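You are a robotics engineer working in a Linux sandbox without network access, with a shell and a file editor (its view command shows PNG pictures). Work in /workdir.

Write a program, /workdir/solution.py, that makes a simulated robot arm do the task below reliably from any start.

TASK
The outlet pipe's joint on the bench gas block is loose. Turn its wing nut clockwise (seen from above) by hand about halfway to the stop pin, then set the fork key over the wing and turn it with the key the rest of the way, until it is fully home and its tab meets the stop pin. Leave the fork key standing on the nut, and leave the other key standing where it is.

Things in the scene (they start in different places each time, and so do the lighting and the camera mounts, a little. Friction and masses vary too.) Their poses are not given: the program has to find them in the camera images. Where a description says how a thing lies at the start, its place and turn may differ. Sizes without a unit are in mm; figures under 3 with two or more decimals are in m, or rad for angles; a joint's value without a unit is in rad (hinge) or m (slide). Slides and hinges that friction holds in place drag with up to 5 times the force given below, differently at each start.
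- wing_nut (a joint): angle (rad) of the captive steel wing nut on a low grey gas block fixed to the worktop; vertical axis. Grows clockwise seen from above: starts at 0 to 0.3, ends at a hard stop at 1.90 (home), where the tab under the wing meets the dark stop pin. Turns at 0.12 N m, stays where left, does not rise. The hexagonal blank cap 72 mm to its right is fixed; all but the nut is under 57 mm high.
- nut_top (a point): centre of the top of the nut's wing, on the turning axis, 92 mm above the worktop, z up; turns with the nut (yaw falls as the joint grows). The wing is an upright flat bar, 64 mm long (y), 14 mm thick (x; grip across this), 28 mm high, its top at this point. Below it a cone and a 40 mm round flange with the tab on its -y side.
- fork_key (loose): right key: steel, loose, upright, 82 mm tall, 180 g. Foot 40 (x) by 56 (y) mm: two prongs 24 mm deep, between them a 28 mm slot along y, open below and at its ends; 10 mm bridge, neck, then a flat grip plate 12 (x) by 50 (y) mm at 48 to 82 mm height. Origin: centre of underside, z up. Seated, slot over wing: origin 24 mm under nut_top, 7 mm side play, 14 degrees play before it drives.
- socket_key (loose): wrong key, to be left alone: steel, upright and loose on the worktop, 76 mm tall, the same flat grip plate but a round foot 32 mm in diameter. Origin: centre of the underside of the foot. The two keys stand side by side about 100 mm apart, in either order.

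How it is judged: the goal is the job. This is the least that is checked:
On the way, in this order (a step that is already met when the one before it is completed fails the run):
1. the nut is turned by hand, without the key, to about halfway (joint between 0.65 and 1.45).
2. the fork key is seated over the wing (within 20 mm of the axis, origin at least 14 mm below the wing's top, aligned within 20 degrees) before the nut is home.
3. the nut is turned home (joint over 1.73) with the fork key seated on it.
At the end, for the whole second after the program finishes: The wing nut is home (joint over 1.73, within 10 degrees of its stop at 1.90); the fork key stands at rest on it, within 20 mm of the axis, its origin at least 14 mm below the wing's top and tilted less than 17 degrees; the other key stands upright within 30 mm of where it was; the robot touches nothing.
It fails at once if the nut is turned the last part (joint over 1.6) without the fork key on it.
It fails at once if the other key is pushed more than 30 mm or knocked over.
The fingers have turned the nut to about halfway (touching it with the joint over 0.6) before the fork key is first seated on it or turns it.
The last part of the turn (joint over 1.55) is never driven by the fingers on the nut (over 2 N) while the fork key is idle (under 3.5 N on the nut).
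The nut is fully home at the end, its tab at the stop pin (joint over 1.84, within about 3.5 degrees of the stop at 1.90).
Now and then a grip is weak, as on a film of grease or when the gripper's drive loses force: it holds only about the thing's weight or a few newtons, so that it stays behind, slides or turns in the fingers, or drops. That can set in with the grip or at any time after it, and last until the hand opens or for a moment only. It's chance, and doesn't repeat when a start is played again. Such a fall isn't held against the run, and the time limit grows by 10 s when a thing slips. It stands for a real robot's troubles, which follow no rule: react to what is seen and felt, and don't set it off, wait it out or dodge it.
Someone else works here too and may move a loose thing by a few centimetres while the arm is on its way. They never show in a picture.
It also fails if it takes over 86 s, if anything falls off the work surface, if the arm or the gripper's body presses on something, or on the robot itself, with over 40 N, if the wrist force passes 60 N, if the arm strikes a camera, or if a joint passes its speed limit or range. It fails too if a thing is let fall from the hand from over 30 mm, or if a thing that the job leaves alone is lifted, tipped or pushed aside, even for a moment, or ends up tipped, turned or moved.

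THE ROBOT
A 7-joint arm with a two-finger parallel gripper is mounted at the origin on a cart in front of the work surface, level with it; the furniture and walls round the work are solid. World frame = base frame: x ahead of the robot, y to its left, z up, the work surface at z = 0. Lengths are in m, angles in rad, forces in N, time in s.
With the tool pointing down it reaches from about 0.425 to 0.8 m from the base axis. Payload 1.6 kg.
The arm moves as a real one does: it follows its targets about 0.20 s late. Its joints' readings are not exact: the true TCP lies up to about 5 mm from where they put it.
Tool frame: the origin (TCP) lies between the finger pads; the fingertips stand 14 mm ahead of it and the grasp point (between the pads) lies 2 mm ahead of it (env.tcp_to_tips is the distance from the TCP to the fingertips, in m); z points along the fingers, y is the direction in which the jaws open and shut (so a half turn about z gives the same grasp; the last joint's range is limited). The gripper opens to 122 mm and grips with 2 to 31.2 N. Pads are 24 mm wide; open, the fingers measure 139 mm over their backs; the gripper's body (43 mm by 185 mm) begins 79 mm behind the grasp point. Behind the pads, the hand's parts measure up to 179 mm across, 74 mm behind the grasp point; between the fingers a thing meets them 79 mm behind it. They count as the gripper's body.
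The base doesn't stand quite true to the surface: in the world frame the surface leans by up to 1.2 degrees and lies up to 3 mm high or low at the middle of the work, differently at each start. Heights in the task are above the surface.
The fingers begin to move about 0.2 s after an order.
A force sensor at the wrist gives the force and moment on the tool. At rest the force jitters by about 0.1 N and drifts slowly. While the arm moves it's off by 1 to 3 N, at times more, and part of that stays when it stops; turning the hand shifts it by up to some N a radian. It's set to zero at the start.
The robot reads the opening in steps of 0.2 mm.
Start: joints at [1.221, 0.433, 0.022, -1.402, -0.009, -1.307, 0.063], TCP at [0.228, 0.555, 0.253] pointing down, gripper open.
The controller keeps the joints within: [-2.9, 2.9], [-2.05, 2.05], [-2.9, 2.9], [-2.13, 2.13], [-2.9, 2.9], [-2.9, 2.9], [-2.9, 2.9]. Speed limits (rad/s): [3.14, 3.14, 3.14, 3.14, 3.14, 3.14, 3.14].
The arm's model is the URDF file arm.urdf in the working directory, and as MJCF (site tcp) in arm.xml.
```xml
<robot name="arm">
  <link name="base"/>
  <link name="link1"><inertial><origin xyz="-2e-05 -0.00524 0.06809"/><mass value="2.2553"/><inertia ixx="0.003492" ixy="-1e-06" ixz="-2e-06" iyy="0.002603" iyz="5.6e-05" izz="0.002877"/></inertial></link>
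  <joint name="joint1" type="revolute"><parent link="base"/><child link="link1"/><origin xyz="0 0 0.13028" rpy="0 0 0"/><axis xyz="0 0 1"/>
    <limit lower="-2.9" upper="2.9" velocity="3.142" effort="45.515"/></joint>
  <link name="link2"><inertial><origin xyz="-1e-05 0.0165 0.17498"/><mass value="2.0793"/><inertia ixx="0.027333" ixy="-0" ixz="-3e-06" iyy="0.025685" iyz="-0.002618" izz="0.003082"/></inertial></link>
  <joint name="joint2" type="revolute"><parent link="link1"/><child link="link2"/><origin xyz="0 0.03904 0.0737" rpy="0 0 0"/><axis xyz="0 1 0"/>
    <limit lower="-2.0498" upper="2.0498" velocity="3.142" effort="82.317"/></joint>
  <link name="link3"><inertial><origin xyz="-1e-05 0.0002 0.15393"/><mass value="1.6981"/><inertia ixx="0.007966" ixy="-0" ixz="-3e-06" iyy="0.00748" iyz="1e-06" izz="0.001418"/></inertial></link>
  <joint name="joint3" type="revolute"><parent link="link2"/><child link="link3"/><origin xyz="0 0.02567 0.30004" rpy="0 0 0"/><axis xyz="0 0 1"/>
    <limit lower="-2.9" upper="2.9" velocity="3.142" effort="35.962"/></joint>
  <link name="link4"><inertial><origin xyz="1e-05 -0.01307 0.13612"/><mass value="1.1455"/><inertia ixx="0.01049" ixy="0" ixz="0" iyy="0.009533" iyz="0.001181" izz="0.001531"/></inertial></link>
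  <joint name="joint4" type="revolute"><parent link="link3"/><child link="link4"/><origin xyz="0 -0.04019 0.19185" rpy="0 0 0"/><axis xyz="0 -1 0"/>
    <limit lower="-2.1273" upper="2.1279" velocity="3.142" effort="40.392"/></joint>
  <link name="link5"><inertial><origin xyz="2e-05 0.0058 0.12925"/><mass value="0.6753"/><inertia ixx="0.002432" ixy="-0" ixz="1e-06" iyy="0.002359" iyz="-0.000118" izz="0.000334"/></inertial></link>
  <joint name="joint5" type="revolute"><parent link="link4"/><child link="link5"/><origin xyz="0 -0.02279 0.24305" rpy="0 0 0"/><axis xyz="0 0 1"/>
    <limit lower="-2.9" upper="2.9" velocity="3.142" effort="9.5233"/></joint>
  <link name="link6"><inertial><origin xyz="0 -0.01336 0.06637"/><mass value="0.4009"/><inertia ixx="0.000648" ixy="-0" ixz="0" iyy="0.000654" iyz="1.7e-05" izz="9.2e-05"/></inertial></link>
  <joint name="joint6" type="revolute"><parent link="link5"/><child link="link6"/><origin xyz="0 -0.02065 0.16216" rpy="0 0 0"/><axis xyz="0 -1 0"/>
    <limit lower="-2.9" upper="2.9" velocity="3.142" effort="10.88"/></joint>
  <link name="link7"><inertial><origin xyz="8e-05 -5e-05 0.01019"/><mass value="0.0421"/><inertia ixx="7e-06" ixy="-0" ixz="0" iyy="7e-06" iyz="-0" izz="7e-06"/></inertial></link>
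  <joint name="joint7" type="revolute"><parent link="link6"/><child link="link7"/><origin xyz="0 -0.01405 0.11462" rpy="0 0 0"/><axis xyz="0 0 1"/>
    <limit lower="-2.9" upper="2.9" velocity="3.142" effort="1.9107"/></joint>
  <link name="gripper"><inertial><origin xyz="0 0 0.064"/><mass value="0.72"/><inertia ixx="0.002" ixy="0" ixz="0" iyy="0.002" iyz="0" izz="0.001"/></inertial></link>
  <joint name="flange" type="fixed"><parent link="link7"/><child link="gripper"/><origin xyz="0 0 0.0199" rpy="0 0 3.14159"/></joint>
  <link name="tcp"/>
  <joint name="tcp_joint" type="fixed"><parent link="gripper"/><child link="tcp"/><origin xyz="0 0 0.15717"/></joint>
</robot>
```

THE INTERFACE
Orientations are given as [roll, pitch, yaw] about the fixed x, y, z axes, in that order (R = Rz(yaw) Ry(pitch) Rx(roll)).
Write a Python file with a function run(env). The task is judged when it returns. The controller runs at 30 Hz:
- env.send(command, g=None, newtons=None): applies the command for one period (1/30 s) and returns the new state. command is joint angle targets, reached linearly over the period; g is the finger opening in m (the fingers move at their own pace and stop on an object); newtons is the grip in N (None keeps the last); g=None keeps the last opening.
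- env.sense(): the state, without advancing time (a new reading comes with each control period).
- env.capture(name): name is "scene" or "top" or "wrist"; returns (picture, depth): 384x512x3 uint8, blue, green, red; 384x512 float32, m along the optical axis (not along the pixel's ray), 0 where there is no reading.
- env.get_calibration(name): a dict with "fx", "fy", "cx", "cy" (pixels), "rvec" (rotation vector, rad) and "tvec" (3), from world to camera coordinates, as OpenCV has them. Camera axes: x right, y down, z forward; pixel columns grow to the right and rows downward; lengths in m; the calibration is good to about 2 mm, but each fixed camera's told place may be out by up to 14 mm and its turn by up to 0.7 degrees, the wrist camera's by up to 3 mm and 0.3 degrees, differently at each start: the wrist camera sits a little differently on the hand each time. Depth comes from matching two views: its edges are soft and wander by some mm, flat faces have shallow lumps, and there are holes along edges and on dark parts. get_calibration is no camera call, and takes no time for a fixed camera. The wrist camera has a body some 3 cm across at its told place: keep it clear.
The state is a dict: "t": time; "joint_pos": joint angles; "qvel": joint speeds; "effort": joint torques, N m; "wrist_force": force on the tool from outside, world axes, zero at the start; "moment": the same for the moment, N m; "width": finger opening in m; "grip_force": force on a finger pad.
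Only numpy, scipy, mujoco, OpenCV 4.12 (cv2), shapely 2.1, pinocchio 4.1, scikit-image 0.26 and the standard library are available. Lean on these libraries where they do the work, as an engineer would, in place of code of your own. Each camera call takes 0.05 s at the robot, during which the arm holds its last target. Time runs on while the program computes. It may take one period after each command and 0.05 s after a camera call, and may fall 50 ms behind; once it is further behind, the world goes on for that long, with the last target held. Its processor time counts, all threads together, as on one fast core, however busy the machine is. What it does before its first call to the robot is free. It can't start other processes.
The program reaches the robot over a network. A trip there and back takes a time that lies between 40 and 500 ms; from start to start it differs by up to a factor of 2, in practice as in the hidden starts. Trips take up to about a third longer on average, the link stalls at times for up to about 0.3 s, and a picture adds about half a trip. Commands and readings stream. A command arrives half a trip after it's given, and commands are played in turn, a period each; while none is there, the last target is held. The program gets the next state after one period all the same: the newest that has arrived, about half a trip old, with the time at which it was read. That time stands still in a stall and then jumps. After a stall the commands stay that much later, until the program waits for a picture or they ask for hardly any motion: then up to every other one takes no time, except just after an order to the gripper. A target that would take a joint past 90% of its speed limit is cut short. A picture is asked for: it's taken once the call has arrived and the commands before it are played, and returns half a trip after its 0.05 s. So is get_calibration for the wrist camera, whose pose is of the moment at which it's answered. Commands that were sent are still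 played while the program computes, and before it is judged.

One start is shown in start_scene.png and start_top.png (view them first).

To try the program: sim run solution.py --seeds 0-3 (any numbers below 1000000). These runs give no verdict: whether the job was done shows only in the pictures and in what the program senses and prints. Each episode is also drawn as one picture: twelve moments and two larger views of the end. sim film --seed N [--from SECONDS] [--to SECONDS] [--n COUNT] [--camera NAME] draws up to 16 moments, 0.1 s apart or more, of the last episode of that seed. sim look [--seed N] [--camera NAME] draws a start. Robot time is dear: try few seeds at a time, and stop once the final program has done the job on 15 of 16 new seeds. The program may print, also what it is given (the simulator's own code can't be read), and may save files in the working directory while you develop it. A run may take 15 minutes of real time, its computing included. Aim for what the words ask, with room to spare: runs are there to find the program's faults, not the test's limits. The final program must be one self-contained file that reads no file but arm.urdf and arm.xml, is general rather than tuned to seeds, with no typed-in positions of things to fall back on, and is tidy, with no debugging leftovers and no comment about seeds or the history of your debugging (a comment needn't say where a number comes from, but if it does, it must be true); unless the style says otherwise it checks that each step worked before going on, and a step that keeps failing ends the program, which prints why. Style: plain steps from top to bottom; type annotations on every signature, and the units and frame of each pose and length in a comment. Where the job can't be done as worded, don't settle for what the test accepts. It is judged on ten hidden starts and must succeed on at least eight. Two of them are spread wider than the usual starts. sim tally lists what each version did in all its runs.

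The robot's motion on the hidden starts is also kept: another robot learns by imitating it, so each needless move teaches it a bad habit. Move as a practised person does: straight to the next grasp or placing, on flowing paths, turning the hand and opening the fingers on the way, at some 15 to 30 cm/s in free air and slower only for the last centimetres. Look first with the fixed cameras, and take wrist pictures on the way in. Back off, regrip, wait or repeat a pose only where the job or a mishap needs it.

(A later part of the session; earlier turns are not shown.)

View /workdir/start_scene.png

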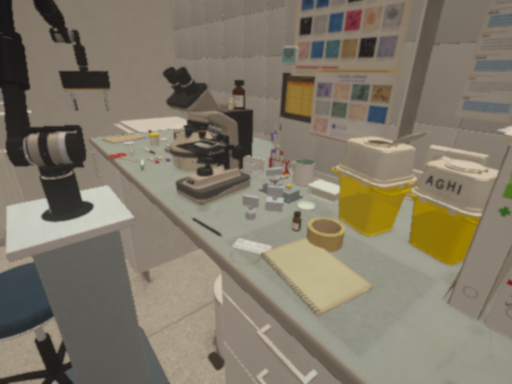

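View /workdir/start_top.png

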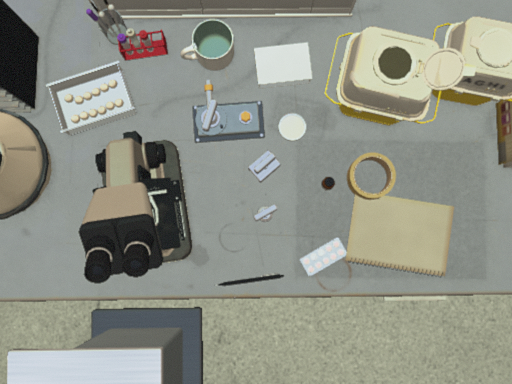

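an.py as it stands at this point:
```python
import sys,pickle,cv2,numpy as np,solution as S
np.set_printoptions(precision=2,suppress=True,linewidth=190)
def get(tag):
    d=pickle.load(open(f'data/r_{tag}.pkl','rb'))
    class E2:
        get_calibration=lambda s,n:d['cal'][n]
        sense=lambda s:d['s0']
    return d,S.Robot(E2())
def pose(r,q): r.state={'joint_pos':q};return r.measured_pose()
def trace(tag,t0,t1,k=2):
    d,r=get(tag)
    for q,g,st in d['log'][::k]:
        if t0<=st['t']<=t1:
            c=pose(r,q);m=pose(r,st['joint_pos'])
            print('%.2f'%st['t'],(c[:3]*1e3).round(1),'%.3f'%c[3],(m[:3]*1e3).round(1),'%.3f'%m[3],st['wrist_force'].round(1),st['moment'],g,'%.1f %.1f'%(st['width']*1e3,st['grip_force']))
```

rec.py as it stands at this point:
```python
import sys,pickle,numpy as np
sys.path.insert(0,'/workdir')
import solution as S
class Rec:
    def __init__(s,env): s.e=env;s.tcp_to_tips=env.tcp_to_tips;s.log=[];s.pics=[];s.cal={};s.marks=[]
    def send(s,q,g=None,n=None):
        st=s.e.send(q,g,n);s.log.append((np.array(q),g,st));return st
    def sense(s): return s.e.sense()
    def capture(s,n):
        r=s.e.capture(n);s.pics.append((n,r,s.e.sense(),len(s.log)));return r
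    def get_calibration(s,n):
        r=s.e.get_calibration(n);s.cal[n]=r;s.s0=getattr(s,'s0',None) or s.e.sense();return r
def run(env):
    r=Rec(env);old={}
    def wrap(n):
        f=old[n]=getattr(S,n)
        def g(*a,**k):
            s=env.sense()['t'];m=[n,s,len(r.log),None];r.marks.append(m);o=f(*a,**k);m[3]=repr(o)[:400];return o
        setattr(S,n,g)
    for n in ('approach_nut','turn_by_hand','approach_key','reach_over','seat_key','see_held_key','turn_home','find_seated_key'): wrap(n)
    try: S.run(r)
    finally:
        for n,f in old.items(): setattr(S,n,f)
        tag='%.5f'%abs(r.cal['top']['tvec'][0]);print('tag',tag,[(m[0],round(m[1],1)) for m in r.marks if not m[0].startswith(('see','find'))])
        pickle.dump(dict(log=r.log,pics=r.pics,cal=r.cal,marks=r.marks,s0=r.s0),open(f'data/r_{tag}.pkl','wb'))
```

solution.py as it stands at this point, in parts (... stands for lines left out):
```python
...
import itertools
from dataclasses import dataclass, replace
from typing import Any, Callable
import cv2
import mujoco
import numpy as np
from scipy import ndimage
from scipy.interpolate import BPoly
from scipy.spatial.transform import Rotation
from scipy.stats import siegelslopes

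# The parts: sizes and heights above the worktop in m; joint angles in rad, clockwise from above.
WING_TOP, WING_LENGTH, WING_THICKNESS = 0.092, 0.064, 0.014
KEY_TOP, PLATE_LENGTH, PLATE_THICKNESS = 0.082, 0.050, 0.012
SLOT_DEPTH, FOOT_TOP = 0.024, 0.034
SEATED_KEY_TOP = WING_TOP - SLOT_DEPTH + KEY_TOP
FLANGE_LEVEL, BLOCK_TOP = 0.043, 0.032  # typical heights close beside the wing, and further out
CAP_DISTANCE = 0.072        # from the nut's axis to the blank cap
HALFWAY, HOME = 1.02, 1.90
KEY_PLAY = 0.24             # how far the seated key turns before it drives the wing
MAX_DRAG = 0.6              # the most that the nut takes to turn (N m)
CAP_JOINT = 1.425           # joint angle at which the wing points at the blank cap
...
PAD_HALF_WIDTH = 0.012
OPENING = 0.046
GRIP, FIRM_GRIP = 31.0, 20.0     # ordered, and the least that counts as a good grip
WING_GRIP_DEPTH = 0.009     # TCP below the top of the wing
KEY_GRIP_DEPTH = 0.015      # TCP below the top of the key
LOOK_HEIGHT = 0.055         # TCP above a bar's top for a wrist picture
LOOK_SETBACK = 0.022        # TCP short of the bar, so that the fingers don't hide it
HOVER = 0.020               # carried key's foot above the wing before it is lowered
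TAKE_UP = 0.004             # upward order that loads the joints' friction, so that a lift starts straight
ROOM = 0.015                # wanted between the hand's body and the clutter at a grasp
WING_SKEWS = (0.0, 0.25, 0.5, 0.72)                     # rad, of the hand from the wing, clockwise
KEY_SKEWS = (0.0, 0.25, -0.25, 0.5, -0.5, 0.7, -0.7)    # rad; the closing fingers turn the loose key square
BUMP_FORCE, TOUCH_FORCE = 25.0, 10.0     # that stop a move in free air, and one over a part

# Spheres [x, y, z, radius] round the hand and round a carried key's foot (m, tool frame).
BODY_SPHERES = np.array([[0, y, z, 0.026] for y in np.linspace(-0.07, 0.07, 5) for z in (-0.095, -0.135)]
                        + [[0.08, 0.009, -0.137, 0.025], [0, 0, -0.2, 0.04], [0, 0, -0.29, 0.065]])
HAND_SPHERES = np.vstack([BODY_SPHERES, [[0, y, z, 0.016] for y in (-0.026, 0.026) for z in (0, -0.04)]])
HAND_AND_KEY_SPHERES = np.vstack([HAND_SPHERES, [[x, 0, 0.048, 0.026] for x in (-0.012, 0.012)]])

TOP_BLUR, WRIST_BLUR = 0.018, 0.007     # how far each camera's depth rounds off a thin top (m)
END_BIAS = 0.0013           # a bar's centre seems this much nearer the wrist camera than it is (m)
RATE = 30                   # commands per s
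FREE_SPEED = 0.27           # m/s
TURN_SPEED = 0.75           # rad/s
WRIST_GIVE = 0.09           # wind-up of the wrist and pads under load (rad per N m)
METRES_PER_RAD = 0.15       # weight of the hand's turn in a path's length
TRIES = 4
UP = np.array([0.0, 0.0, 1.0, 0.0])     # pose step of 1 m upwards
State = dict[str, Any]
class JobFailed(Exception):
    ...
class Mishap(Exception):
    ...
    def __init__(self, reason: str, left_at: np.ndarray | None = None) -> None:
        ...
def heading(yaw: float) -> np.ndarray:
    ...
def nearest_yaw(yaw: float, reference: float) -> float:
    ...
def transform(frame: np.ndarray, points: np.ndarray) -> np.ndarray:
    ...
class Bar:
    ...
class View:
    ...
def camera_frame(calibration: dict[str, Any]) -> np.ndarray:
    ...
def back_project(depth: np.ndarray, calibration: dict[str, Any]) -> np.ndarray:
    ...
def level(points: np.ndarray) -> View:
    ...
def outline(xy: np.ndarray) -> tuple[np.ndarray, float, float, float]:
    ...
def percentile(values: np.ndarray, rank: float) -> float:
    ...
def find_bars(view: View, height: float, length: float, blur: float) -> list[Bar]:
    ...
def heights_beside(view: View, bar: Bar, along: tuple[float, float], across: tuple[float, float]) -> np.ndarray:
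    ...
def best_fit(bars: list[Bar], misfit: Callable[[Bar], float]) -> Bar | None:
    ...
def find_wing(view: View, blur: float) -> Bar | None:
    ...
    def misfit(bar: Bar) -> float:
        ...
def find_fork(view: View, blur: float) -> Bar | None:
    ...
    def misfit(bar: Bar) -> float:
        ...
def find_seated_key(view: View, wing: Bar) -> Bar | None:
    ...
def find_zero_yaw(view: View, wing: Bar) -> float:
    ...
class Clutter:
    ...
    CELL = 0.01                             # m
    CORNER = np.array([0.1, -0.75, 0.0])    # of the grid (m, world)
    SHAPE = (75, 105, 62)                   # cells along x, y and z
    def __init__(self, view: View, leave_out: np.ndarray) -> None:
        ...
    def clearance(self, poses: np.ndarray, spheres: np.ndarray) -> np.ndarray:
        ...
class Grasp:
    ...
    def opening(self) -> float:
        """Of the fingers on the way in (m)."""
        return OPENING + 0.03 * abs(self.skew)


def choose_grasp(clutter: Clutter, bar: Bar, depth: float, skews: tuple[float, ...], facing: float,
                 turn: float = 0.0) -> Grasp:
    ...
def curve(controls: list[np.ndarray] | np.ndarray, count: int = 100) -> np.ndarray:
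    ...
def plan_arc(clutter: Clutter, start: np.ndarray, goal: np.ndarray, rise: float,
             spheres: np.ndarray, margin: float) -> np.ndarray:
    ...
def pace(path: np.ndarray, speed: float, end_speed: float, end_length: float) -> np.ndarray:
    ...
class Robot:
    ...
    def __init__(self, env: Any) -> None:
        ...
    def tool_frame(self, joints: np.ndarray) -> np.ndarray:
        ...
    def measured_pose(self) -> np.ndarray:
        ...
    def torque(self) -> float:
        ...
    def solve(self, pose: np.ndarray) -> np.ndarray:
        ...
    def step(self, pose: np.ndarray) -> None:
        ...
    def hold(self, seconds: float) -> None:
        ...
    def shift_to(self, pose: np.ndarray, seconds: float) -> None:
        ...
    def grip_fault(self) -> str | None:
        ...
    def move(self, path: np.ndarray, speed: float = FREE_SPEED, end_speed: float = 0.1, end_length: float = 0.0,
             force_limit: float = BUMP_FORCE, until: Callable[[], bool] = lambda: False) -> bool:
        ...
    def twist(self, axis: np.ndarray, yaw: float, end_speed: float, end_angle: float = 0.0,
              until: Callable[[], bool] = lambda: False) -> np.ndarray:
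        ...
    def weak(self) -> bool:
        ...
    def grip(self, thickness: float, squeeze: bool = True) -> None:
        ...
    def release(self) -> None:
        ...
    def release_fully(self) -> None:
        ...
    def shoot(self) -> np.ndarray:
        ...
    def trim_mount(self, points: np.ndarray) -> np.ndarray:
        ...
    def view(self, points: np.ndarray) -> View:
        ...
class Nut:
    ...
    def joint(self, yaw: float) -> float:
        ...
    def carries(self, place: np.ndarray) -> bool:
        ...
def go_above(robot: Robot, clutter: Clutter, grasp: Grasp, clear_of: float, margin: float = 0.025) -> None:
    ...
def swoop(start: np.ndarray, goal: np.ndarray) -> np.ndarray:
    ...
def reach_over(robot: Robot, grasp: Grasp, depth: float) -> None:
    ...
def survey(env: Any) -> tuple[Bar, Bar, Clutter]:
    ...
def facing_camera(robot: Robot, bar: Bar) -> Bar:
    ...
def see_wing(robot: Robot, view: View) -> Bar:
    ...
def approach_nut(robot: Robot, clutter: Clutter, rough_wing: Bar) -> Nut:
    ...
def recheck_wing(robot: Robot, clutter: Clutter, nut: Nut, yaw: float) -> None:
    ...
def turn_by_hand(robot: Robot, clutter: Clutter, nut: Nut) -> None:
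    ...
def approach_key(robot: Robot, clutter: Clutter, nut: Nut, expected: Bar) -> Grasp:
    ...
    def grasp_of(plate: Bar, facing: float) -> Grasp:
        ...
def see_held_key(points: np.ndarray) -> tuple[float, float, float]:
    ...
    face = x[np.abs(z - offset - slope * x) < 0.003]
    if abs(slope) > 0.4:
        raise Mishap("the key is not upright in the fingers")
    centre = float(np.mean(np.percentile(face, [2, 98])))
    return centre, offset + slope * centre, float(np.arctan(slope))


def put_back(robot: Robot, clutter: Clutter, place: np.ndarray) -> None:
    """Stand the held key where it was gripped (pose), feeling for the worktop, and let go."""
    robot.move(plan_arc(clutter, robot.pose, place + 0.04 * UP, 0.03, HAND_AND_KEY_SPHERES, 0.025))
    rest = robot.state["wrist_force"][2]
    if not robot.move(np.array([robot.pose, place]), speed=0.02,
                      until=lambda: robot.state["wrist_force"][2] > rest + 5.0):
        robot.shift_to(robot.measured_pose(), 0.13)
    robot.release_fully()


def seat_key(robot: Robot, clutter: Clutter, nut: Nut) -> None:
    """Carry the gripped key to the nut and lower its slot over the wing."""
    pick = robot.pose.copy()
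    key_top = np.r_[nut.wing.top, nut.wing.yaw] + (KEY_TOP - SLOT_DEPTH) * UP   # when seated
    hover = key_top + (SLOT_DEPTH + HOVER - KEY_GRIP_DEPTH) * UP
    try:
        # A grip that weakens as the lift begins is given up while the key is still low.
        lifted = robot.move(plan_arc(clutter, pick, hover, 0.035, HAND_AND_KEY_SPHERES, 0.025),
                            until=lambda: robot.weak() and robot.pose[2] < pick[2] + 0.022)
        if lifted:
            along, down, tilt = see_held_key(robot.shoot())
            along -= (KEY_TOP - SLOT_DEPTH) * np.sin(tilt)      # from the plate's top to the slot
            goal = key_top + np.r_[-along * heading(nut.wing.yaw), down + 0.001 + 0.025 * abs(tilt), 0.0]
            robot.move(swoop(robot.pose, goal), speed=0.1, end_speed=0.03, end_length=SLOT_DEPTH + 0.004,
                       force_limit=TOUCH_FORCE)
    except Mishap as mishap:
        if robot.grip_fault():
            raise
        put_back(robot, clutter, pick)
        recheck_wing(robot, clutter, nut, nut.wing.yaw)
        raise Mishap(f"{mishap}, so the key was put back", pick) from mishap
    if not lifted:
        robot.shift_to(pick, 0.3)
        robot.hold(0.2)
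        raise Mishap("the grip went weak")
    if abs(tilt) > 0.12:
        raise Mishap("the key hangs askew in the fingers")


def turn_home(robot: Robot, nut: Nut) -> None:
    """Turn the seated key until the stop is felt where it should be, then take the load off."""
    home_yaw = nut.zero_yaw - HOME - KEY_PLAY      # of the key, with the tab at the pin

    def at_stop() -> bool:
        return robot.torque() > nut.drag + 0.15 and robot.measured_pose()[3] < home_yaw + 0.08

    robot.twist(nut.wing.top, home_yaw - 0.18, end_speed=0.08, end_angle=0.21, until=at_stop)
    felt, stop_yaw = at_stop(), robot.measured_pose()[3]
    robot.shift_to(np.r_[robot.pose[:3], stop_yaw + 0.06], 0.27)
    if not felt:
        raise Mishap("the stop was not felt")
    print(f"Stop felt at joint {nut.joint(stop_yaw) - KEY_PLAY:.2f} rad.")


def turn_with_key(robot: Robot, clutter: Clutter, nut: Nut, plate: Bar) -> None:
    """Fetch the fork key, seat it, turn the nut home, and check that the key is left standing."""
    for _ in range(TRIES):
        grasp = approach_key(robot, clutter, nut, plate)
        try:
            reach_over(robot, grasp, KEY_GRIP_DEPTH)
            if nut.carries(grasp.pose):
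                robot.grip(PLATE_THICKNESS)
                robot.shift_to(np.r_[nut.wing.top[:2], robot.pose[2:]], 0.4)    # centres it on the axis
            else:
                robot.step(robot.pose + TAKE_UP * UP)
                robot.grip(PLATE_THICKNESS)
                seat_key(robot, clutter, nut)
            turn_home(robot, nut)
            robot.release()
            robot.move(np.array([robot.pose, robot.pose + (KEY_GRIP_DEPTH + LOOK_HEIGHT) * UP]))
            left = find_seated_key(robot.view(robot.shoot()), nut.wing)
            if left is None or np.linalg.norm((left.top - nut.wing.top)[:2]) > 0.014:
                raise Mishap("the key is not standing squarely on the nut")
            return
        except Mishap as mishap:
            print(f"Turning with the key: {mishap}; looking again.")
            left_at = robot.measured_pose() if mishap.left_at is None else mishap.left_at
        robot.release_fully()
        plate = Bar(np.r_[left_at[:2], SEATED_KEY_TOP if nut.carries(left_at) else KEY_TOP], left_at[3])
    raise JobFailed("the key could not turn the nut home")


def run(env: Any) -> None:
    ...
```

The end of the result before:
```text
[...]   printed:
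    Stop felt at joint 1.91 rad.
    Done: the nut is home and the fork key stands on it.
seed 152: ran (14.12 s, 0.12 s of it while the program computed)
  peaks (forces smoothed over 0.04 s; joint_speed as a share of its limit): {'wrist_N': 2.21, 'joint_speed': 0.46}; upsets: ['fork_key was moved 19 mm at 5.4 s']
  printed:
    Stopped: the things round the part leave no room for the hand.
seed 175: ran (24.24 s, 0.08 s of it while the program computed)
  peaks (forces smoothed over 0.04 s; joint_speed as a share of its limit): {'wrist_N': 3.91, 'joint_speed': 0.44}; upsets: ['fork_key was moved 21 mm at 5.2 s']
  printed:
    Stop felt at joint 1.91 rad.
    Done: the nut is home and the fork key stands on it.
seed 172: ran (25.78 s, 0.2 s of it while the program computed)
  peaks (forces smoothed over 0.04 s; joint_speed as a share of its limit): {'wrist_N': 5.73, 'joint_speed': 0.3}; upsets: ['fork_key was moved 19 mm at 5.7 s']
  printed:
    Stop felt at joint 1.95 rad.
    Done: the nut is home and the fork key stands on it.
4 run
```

```bash
cd /workdir && cp solution.py /tmp/v_skew.py && python - <<'E'
s=open('solution.py').read()
def rep(a,b):
    global s
    assert s.count(a)==1,(s.count(a),a)
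    s=s.replace(a,b)
rep('''WING_SKEWS = (0.0, 0.25, 0.5, 0.72)                     # rad, of the hand from the wing, clockwise
KEY_SKEWS = (0.0, 0.25, -0.25, 0.5, -0.5, 0.7, -0.7)    # rad; the closing fingers turn the loose key square
BUMP_FORCE, TOUCH_FORCE = 25.0, 10.0     # that stop a move in free air, and one over a part
''','''BUMP_FORCE, TOUCH_FORCE = 25.0, 10.0     # that stop a move in free air, and one over a part

# Clockwise turns of the hand from a bar (rad), best first, for where a square grasp has no room.
# Closing fingers turn a loose key square; crosswise, they take its plate by the ends.
CROSSWISE = np.pi / 2
WING_SKEWS = (0.0, 0.25, 0.5, 0.72)
KEY_SKEWS = (0.0, 0.25, -0.25, 0.5, -0.5, 0.7, -0.7, CROSSWISE)
''')
rep("return OPENING + 0.03 * abs(self.skew)","return OPENING + 0.03 * min(abs(self.skew), 1.0)")
rep('''def seat_key(robot: Robot, clutter: Clutter, nut: Nut) -> None:
    """Carry the gripped key to the nut and lower its slot over the wing."""
    pick = robot.pose.copy()
    key_top = np.r_[nut.wing.top, nut.wing.yaw] + (KEY_TOP - SLOT_DEPTH) * UP   # when seated
''','''def seat_key(robot: Robot, clutter: Clutter, nut: Nut, offset: float) -> None:
    """Carry the gripped key to the nut and lower its slot over the wing; offset is hand less key yaw (rad)."""
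    pick = robot.pose.copy()
    key_top = np.r_[nut.wing.top, nut.wing.yaw + offset] + (KEY_TOP - SLOT_DEPTH) * UP   # when seated
''')
rep("along * heading(nut.wing.yaw)","along * heading(key_top[3])")
rep('''def turn_home(robot: Robot, nut: Nut) -> None:
    """Turn the seated key until the stop is felt where it should be, then take the load off."""
    home_yaw = nut.zero_yaw - HOME - KEY_PLAY      # of the key, with the tab at the pin
''','''def turn_home(robot: Robot, nut: Nut, offset: float) -> None:
    """Turn the seated key until the stop is felt where it should be; offset is hand less key yaw (rad)."""
    home_yaw = nut.zero_yaw - HOME - KEY_PLAY + offset      # of the hand, with the tab at the pin
''')
rep("stop_yaw + 0.06], 0.27)\n","stop_yaw + 0.06], 0.27)    # takes the load off\n")
rep("nut.joint(stop_yaw) - KEY_PLAY","nut.joint(stop_yaw - offset) - KEY_PLAY")
rep('''        try:
            reach_over(robot, grasp, KEY_GRIP_DEPTH)
            if nut.carries(grasp.pose):
                robot.grip(PLATE_THICKNESS)''','''        width, offset = (PLATE_LENGTH, CROSSWISE) if grasp.skew == CROSSWISE else (PLATE_THICKNESS, 0.0)
        try:
            reach_over(robot, grasp, KEY_GRIP_DEPTH)
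            if nut.carries(grasp.pose):
                robot.grip(width)''')
rep('''                robot.grip(PLATE_THICKNESS)
                seat_key(robot, clutter, nut)
            turn_home(robot, nut)''','''                robot.grip(width)
                seat_key(robot, clutter, nut, offset)
            turn_home(robot, nut, offset)''')
rep("else KEY_TOP], left_at[3])","else KEY_TOP], left_at[3] - offset)")
open('solution.py','w').write(s)
E
sim run rec.py --seeds 152,110 2>&1 | grep -v drawn
```

```text
seed 152: ran (67.66 s, 0.13 s of it while the program computed)
  peaks (forces smoothed over 0.04 s; joint_speed as a share of its limit): {'wrist_N': 2.43, 'joint_speed': 0.49}; upsets: ['fork_key was moved 19 mm at 5.4 s']
  printed:
    Turning with the key: the key is not upright in the fingers, so the key was put back; looking again.
    Turning with the key: the key is not upright in the fingers, so the key was put back; looking again.
    Turning with the key: the key is not upright in the fingers, so the key was put back; looking again.
    Turning with the key: the key is not upright in the fingers, so the key was put back; looking again.
    Stopped: the key could not turn the nut home.
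    tag 0.37181 [('approach_nut', 0.7), ('turn_by_hand', 6.5), ('reach_over', 6.5), ('approach_key', 10.5), ('reach_over', 12.6), ('seat_key', 14.7), ('approach_key', 24.2), ('reach_over', 27.4), ('seat_key', 29.7), ('approach_key', 39.4), ('reach_over', 41.2), ('seat_key', 43.2), ('approach_key', 52.8), ('reach_over', 54.6), ('seat_key', 56.5)]
seed 110: ran (64.78 s, 0.09 s of it while the program computed)
  peaks (forces smoothed over 0.04 s; joint_speed as a share of its limit): {'wrist_N': 2.75, 'joint_speed': 0.52}
  printed:
    Turning with the key: the key is not upright in the fingers, so the key was put back; looking again.
    Turning with the key: the key is not upright in the fingers, so the key was put back; looking again.
    Turning with the key: the key is not upright in the fingers, so the key was put back; looking again.
    Turning with the key: the key is not upright in the fingers, so the key was put back; looking again.
    Stopped: the key could not turn the nut home.
    tag 0.38147 [('approach_nut', 0.6), ('turn_by_hand', 6.5), ('reach_over', 6.5), ('approach_key', 10.6), ('reach_over', 12.6), ('seat_key', 14.6), ('approach_key', 24.0), ('reach_over', 25.7), ('seat_key', 27.8), ('approach_key', 37.2), ('reach_over', 38.9), ('seat_key', 40.9), ('approach_key', 50.3), ('reach_over', 52.0), ('seat_key', 54.0)]
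2 run
```

```bash
cd /workdir && python -c "
from an import *
for t in ('0.37181','0.38147','0.35911'):
  d,r=get(t)
  n,im,st,i=d['pics'][1];r.state=st;r.trim_mount(S.transform(r.mount,S.back_project(im[1],r.lens)))
  for n,im,st,i in d['pics'][2:]:
    if not (abs(st['width']-.05)<.002 or st['width']<.013) or st['grip_force']<10: continue
    P=S.transform(r.mount,S.back_project(im[1],r.lens)).reshape(-1,3);x,y,z=P.T*1e3
    k=(abs(y)<(15 if st['width']>.03 else 3))&(abs(x)<40)&(z>-40)&(z<16)
    top=np.percentile(z[k],10);f=k&(z<top+4)
    g=(abs(y)<19)&(abs(y)>14)&(abs(x)<50)&(abs(z-top-48)<5)
    print(t,'%.1f'%(st['width']*1e3),'top %.1f'%top,'x',np.percentile(x[f],[2,50,98]),'foot',np.percentile(x[g],[2,50,98]),np.median(z[g]),g.sum())
  print([ (int(a),round(float(np.median(z[m])),1)) for a in range(-12,34,2) if (m:=(abs(y)<12)&(abs(x-a)<1)&(z<80)).any()] if 0 else '')
d,r=get('0.37181');cv2.imwrite('/tmp/c.png',np.hstack([d['pics'][2][1][0],d['pics'][3][1][0]]))
"
```

View /tmp/c.png

```text
0.37181 49.8 top -14.1 x [-2.29  4.48  8.63] foot [ 2.95 13.87 22.83] 32.203109078627364 678
0.37181 49.8 top -12.9 x [-3.49  3.26  7.34] foot [ 1.77 12.47 21.53] 33.31233629118305 657
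0.37181 49.8 top -13.4 x [-2.91  3.97  8.13] foot [ 2.54 13.25 22.24] 32.84562438603194 669
0.37181 49.8 top -13.2 x [-3.52  3.94  8.18] foot [ 2.19 12.96 22.17] 33.16631890894295 672

0.38147 49.8 top -14.2 x [-2.23  4.47  8.44] foot [ 2.45 13.68 23.08] 32.01625136642118 690
0.38147 49.8 top -13.3 x [-2.19  4.99  9.08] foot [ 3.35 14.42 23.5 ] 32.94437228849886 673
0.38147 49.8 top -13.3 x [-2.44  4.88  8.86] foot [ 3.5  14.35 23.41] 32.95503647143716 673
0.38147 49.8 top -13.4 x [-2.22  4.82  8.81] foot [ 3.23 14.12 23.4 ] 32.94333884534695 681

0.35911 11.8 top -15.0 x [-19.74   5.52  25.96] foot [-16.27  15.1   29.38] 31.80276735635508 928
```

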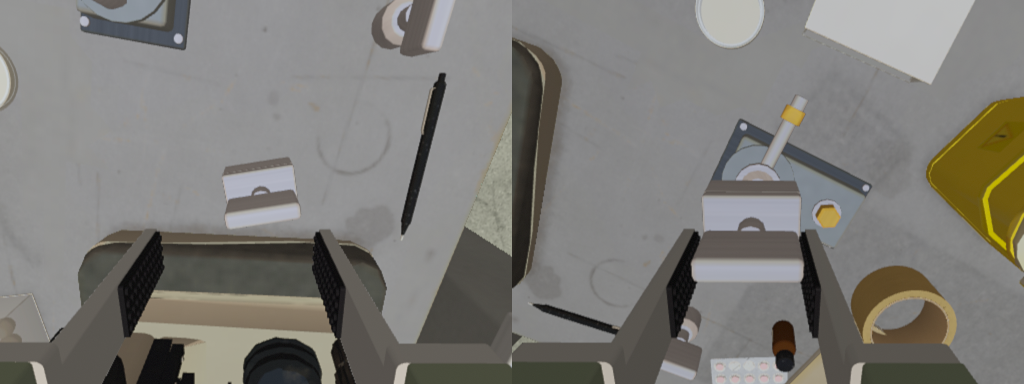

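```bash
cd /workdir && python - <<'E'
s=open('solution.py').read()
def rep(a,b):
    global s
    assert s.count(a)==1,(s.count(a),a)
    s=s.replace(a,b)
rep("SLOT_DEPTH, FOOT_TOP = 0.024, 0.034","SLOT_DEPTH, FOOT_TOP, FOOT_WIDTH = 0.024, 0.034, 0.040")
rep('''def put_back(''','''def see_crosswise_key(points: np.ndarray) -> tuple[float, float, float]:
    """As see_held_key, for a plate held by its ends: the tilt shows in where the foot's front edge is."""
    x, y, z = np.moveaxis(points, -1, 0)
    between_pads = (np.abs(y) < 0.015) & (np.abs(x) < 0.05) & (z > -0.04)
    top = percentile(z[between_pads & (z < 0.016)], 10)
    face = x[between_pads & (z < top + 0.004)]
    foot = x[between_pads & (np.abs(z - top - (KEY_TOP - FOOT_TOP)) < 0.005)]
    if min(len(face), len(foot)) < 60:
        raise Mishap("the key is not upright in the fingers")
    centre = float(np.mean(np.percentile(face, [2, 98])))
    return centre, top, float(np.arctan2(centre - percentile(foot, 98) + FOOT_WIDTH / 2, KEY_TOP - FOOT_TOP))


def put_back(''')
rep("along, down, tilt = see_held_key(robot.shoot())","along, down, tilt = (see_crosswise_key if offset else see_held_key)(robot.shoot())")
open('solution.py','w').write(s)
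E
sed -i "s/'see_held_key',/'see_held_key','see_crosswise_key',/" rec.py
sim run rec.py --seeds 152,110 2>&1; python -c "
from an import *
for t in ('0.37181','0.38147'):
  print([m[3] for m in get(t)[0]['marks'] if m[0].startswith(('see_','find_s'))])
trace('0.37181',18,25,4)"
```

```text
seed 152: ran (26.3 s, 0.1 s of it while the program computed)
  peaks (forces smoothed over 0.04 s; joint_speed as a share of its limit): {'wrist_N': 2.38, 'joint_speed': 0.49}; upsets: ['fork_key was moved 19 mm at 5.4 s']
  printed:
    Stop felt at joint 1.89 rad.
    Done: the nut is home and the fork key stands on it.
    tag 0.37181 [('approach_nut', 0.7), ('turn_by_hand', 6.5), ('reach_over', 6.5), ('approach_key', 10.5), ('reach_over', 13.9), ('seat_key', 16.3), ('turn_home', 20.4)]
seed 110: ran (25.01 s, 0.11 s of it while the program computed)
  peaks (forces smoothed over 0.04 s; joint_speed as a share of its limit): {'wrist_N': 2.91, 'joint_speed': 0.52}
  printed:
    Stop felt at joint 1.92 rad.
    Done: the nut is home and the fork key stands on it.
    tag 0.38147 [('approach_nut', 0.7), ('turn_by_hand', 6.5), ('reach_over', 6.5), ('approach_key', 10.6), ('reach_over', 12.5), ('seat_key', 14.6), ('turn_home', 18.7)]
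seed 110 drawn, picture: /workdir/pics/film_176_110.png
seed 152 drawn, picture: /workdir/pics/film_176_152.png
2 run
['None', 'None', '(0.0010116653229900645, -0.013257404686856263, 0.0004845115497213621)', 'Bar(top=array([ 0.56325818, -0.39802364,  0.15190604]), yaw=0.9073302308694217)']
['None', '(0.0028136515317884825, -0.014317341182974525, -0.0012717106685704851)', 'Bar(top=array([ 0.52862903, -0.39406272,  0.15411503]), yaw=0.8871820662395224)']
18.12 [ 563.7 -394.8  180.7] 0.472 [ 543.5 -371.3  203.1] 0.209 [-1.7 -2.  -2.1] [-0.03  0.05  0.05] 0.0 49.8 31.0
18.25 [ 563.7 -394.8  180.6] 0.472 [ 554.2 -383.1  200.5] 0.350 [-1.3 -0.2 -2.5] [-0.04  0.04  0.03] 0.0 49.8 31.0
18.37 [ 563.7 -394.8  180.6] 0.472 [ 559.9 -389.6  194.4] 0.427 [-0.3 -0.5 -1.7] [-0.03  0.04  0.03] 0.0 49.8 31.0
18.94 [ 563.7 -394.8  180.6] 0.472 [ 563.9 -394.4  181.1] 0.474 [-0.6 -0.6 -1.3] [-0.02  0.05  0.03] 0.0 49.8 31.0
19.07 [ 563.5 -394.9  177.9] 0.472 [ 563.9 -394.4  180.7] 0.474 [-0.7 -0.5 -1.4] [-0.02  0.03  0.04] 0.0 49.8 31.0
19.22 [ 563.1 -395.1  170.4] 0.472 [ 563.9 -394.5  180.6] 0.474 [-0.9 -0.6 -1.5] [-0.02  0.05  0.03] 0.0 49.8 31.0
19.34 [ 562.9 -395.2  164.6] 0.472 [ 564.  -394.5  180.5] 0.474 [-1.  -0.7 -1.3] [-0.02  0.04  0.03] 0.0 49.8 31.0
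19.48 [ 562.9 -395.2  160.6] 0.472 [ 564.3 -394.8  179.8] 0.474 [-0.7 -0.6 -1.4] [-0.01  0.04  0.03] 0.0 49.8 31.0
19.61 [ 562.9 -395.2  156.6] 0.472 [ 565.8 -396.   175.6] 0.474 [-0.  -0.2 -1.5] [-0.04  0.02  0.04] 0.0 49.8 31.0
19.74 [ 562.9 -395.2  152.6] 0.472 [ 564.8 -395.7  168.2] 0.473 [-0.5 -0.3 -1.8] [-0.03  0.04  0.03] 0.0 49.8 31.0
19.88 [ 562.9 -395.2  148.6] 0.472 [ 562.5 -394.6  162.6] 0.473 [-1.2 -0.1 -1. ] [0.02 0.09 0.02] 0.0 49.8 31.0
20.01 [ 562.9 -395.2  144.6] 0.472 [ 563.  -395.1  158.6] 0.473 [-0.7 -0.2 -1.5] [-0.03  0.02  0.03] 0.0 49.8 31.0
20.13 [ 562.9 -395.2  141. ] 0.472 [ 563.  -395.   154.7] 0.473 [-0.7 -1.1 -1.4] [-0.01  0.02  0.03] 0.0 49.8 31.0
20.28 [ 562.9 -395.2  139.5] 0.472 [ 563.  -395.   150.1] 0.472 [-0.3 -0.3 -1.4] [-0.02  0.04  0.02] 0.0 49.8 31.0
20.42 [ 562.9 -395.2  139.4] 0.472 [ 563.  -395.   146.1] 0.473 [-0.5 -0.3 -1.4] [-0.02  0.04  0.03] 0.0 49.8 31.0
20.55 [ 562.9 -395.2  139.4] 0.467 [ 563.  -395.   142.4] 0.473 [-0.5 -0.7 -1.3] [-0.02  0.04  0.04] 0.0 49.8 31.0
20.68 [ 562.9 -395.1  139.4] 0.417 [ 563.  -394.9  140.3] 0.473 [-0.8 -0.6 -1.6] [-0.03  0.03  0.04] 0.0 49.8 31.0
20.81 [ 562.9 -395.   139.4] 0.322 [ 563.  -395.1  139.7] 0.473 [-0.5 -0.7 -1.6] [-0.03  0.04  0.03] 0.0 49.8 31.0
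20.95 [ 562.9 -394.9  139.4] 0.222 [ 563.1 -395.   139.5] 0.466 [-0.8 -0.4 -1.5] [-0.    0.02  0.03] 0.0 49.8 31.0
21.08 [ 562.9 -394.8  139.4] 0.122 [ 563.  -395.   139.4] 0.426 [-0.9 -0.8 -1.3] [-0.01  0.04  0.03] 0.0 49.8 31.0
21.21 [ 562.9 -394.8  139.4] 0.022 [ 563.  -395.   139.4] 0.356 [-0.6 -0.9 -0.7] [-0.01  0.04  0.03] 0.0 49.8 31.0
21.35 [ 562.9 -394.7  139.4] -0.078 [ 562.9 -394.9  139.3] 0.258 [-0.8 -1.2 -1.5] [-0.03  0.04  0.05] 0.0 49.8 31.0
21.48 [ 562.9 -394.7  139.4] -0.178 [ 562.8 -395.   139.3] 0.180 [-1.4 -1.  -2.1] [-0.12  0.09  0.46] 0.0 49.8 31.0
21.61 [ 562.9 -394.6  139.4] -0.278 [ 562.8 -394.9  139.3] 0.087 [-0.9 -1.4 -1.6] [-0.07  0.06  0.48] 0.0 49.8 31.0
21.74 [ 562.9 -394.6  139.4] -0.378 [ 562.9 -394.8  139.3] -0.013 [-0.9 -0.6 -1.3] [-0.07  0.06  0.48] 0.0 49.8 31.0
21.88 [ 563.  -394.5  139.4] -0.478 [ 563.1 -394.7  139.3] -0.113 [-0.9 -0.6 -1.5] [-0.05  0.06  0.5 ] 0.0 49.8 31.0
22.01 [ 563.  -394.5  139.4] -0.573 [ 563.1 -394.7  139.3] -0.213 [-1.5 -0.8 -1.1] [-0.02  0.03  0.5 ] 0.0 49.8 31.0
22.14 [ 563.1 -394.5  139.4] -0.638 [ 563.2 -394.6  139.3] -0.313 [-1.4 -0.1 -1.3] [0.03 0.01 0.49] 0.0 49.8 31.0
22.28 [ 563.2 -394.5  139.4] -0.664 [ 563.4 -394.6  139.3] -0.419 [-2.  -0.1 -1.3] [ 0.05 -0.01  0.49] 0.0 49.8 31.0
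22.42 [ 563.2 -394.5  139.4] -0.676 [ 563.5 -394.6  139.2] -0.513 [-1.1  0.3 -1.4] [ 0.05 -0.01  0.5 ] 0.0 49.8 31.0
22.55 [ 563.3 -394.5  139.4] -0.686 [ 563.6 -394.6  139.3] -0.586 [-1.2 -0.5 -1.5] [0.07 0.   0.5 ] 0.0 49.8 31.0
22.68 [ 563.3 -394.5  139.4] -0.697 [ 563.6 -394.6  139.3] -0.631 [-1.3 -0.2 -1.3] [ 0.05 -0.    0.49] 0.0 49.8 31.0
22.80 [ 563.4 -394.5  139.4] -0.708 [ 563.7 -394.6  139.3] -0.656 [-1.6  0.1 -1.5] [ 0.07 -0.    0.48] 0.0 49.8 31.0
22.93 [ 563.5 -394.5  139.4] -0.718 [ 563.7 -394.6  139.3] -0.674 [-1.5 -0.1 -1.4] [ 0.06 -0.01  0.48] 0.0 49.8 31.0
23.07 [ 563.5 -394.5  139.4] -0.697 [ 563.7 -394.6  139.3] -0.678 [-1.2 -0.1 -1.3] [0.06 0.   0.77] 0.0 49.8 31.0
23.22 [ 563.5 -394.5  139.4] -0.643 [ 563.7 -394.5  139.3] -0.682 [-1.4 -0.2 -1.6] [0.01 0.04 1.04] 0.0 49.8 31.0
23.35 [ 563.5 -394.5  139.4] -0.616 [ 563.7 -394.5  139.3] -0.685 [-1.5 -0.5 -1.7] [-0.03  0.06  1.21] 0.076 49.8 31.0
23.48 [ 563.5 -394.5  139.5] -0.616 [ 563.7 -394.6  139.3] -0.683 [-1.4 -0.3 -1.5] [-0.02  0.04  1.03] 0.076 49.8 31.0
23.61 [ 563.5 -394.5  146.6] -0.616 [ 563.6 -394.7  139.3] -0.676 [-1.4 -0.  -1.1] [ 0.08 -0.02  0.36] 0.076 49.8 31.0
23.74 [ 563.5 -394.5  169.9] -0.616 [ 562.5 -395.8  139.2] -0.652 [-1.5 -0.4 -1.8] [-0.05  0.    0.07] 0.076 49.8 31.0
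23.88 [ 563.5 -394.5  193.8] -0.616 [ 561.3 -396.2  139.5] -0.635 [-1.7 -0.7  0.4] [-0.02  0.08  0.06] 0.076 67.9 0.0
24.01 [ 563.5 -394.5  207. ] -0.616 [ 559.6 -394.7  140.8] -0.627 [-1.9 -0.6 -0.7] [-0.02  0.07  0.05] 0.076 75.6 0.0
24.15 [ 563.5 -394.5  209.4] -0.616 [ 559.6 -394.9  154.9] -0.624 [-1.9  0.4 -0.8] [-0.02  0.08  0.07] 0.076 75.9 0.0
24.27 [ 563.5 -394.5  209.4] -0.616 [ 561.4 -396.4  177.5] -0.623 [-1.4 -0.9 -0.6] [-0.02  0.06  0.05] 0.076 75.9 0.0
24.42 [ 563.5 -394.5  209.4] -0.616 [ 562.2 -396.5  196. ] -0.621 [-2.4 -1.2 -0.6] [-0.02  0.07  0.05] 0.076 75.9 0.0
```

```bash
cd /workdir && awk 'length>120{print FILENAME": "FNR}' solution.py; sim run solution.py --seeds 200-207 2>&1 | grep -v drawn
```

```text
seed 200: ran (26.04 s, 0.1 s of it while the program computed)
  peaks (forces smoothed over 0.04 s; joint_speed as a share of its limit): {'wrist_N': 6.96, 'joint_speed': 0.47}
  printed:
    Stop felt at joint 1.94 rad.
    Done: the nut is home and the fork key stands on it.
seed 201: ran (33.27 s, 0.1 s of it while the program computed)
  peaks (forces smoothed over 0.04 s; joint_speed as a share of its limit): {'wrist_N': 5.38, 'joint_speed': 0.46}
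  printed:
    Turning with the key: the stop was not felt; looking again.
    Stop felt at joint 1.91 rad.
    Done: the nut is home and the fork key stands on it.
seed 202: ran (27.14 s, 0.09 s of it while the program computed)
  peaks (forces smoothed over 0.04 s; joint_speed as a share of its limit): {'wrist_N': 5.8, 'joint_speed': 0.31}
  printed:
    Stop felt at joint 1.91 rad.
    Done: the nut is home and the fork key stands on it.
seed 203: ran (24.77 s, 0.09 s of it while the program computed)
  peaks (forces smoothed over 0.04 s; joint_speed as a share of its limit): {'wrist_N': 6.11, 'joint_speed': 0.44}; upsets: ['fork_key was moved 23 mm at 11.2 s']
  printed:
    Stop felt at joint 1.92 rad.
    Done: the nut is home and the fork key stands on it.
seed 204: ran (26.31 s, 0.05 s of it while the program computed)
  peaks (forces smoothed over 0.04 s; joint_speed as a share of its limit): {'wrist_N': 4.79, 'joint_speed': 0.29}
  printed:
    Stop felt at joint 1.91 rad.
    Done: the nut is home and the fork key stands on it.
seed 205: ran (26.3 s, 0.14 s of it while the program computed)
  peaks (forces smoothed over 0.04 s; joint_speed as a share of its limit): {'wrist_N': 6.39, 'joint_speed': 0.34}; upsets: ['fork_key was moved 21 mm at 5.9 s']
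  printed:
    Stop felt at joint 1.89 rad.
    Done: the nut is home and the fork key stands on it.
seed 206: ran (24.71 s, 0.11 s of it while the program computed)
  peaks (forces smoothed over 0.04 s; joint_speed as a share of its limit): {'wrist_N': 7.4, 'joint_speed': 0.48}; upsets: ['fork_key was moved 22 mm at 11.5 s']
  printed:
    Stop felt at joint 1.91 rad.
    Done: the nut is home and the fork key stands on it.
seed 207: ran (32.49 s, 0.16 s of it while the program computed)
  peaks (forces smoothed over 0.04 s; joint_speed as a share of its limit): {'wrist_N': 5.32, 'joint_speed': 0.36}; upsets: ['fork_key was moved 16 mm at 5.1 s']
  printed:
    Turning with the key: the stop was not felt; looking again.
    Stop felt at joint 1.92 rad.
    Done: the nut is home and the fork key stands on it.
8 run
```

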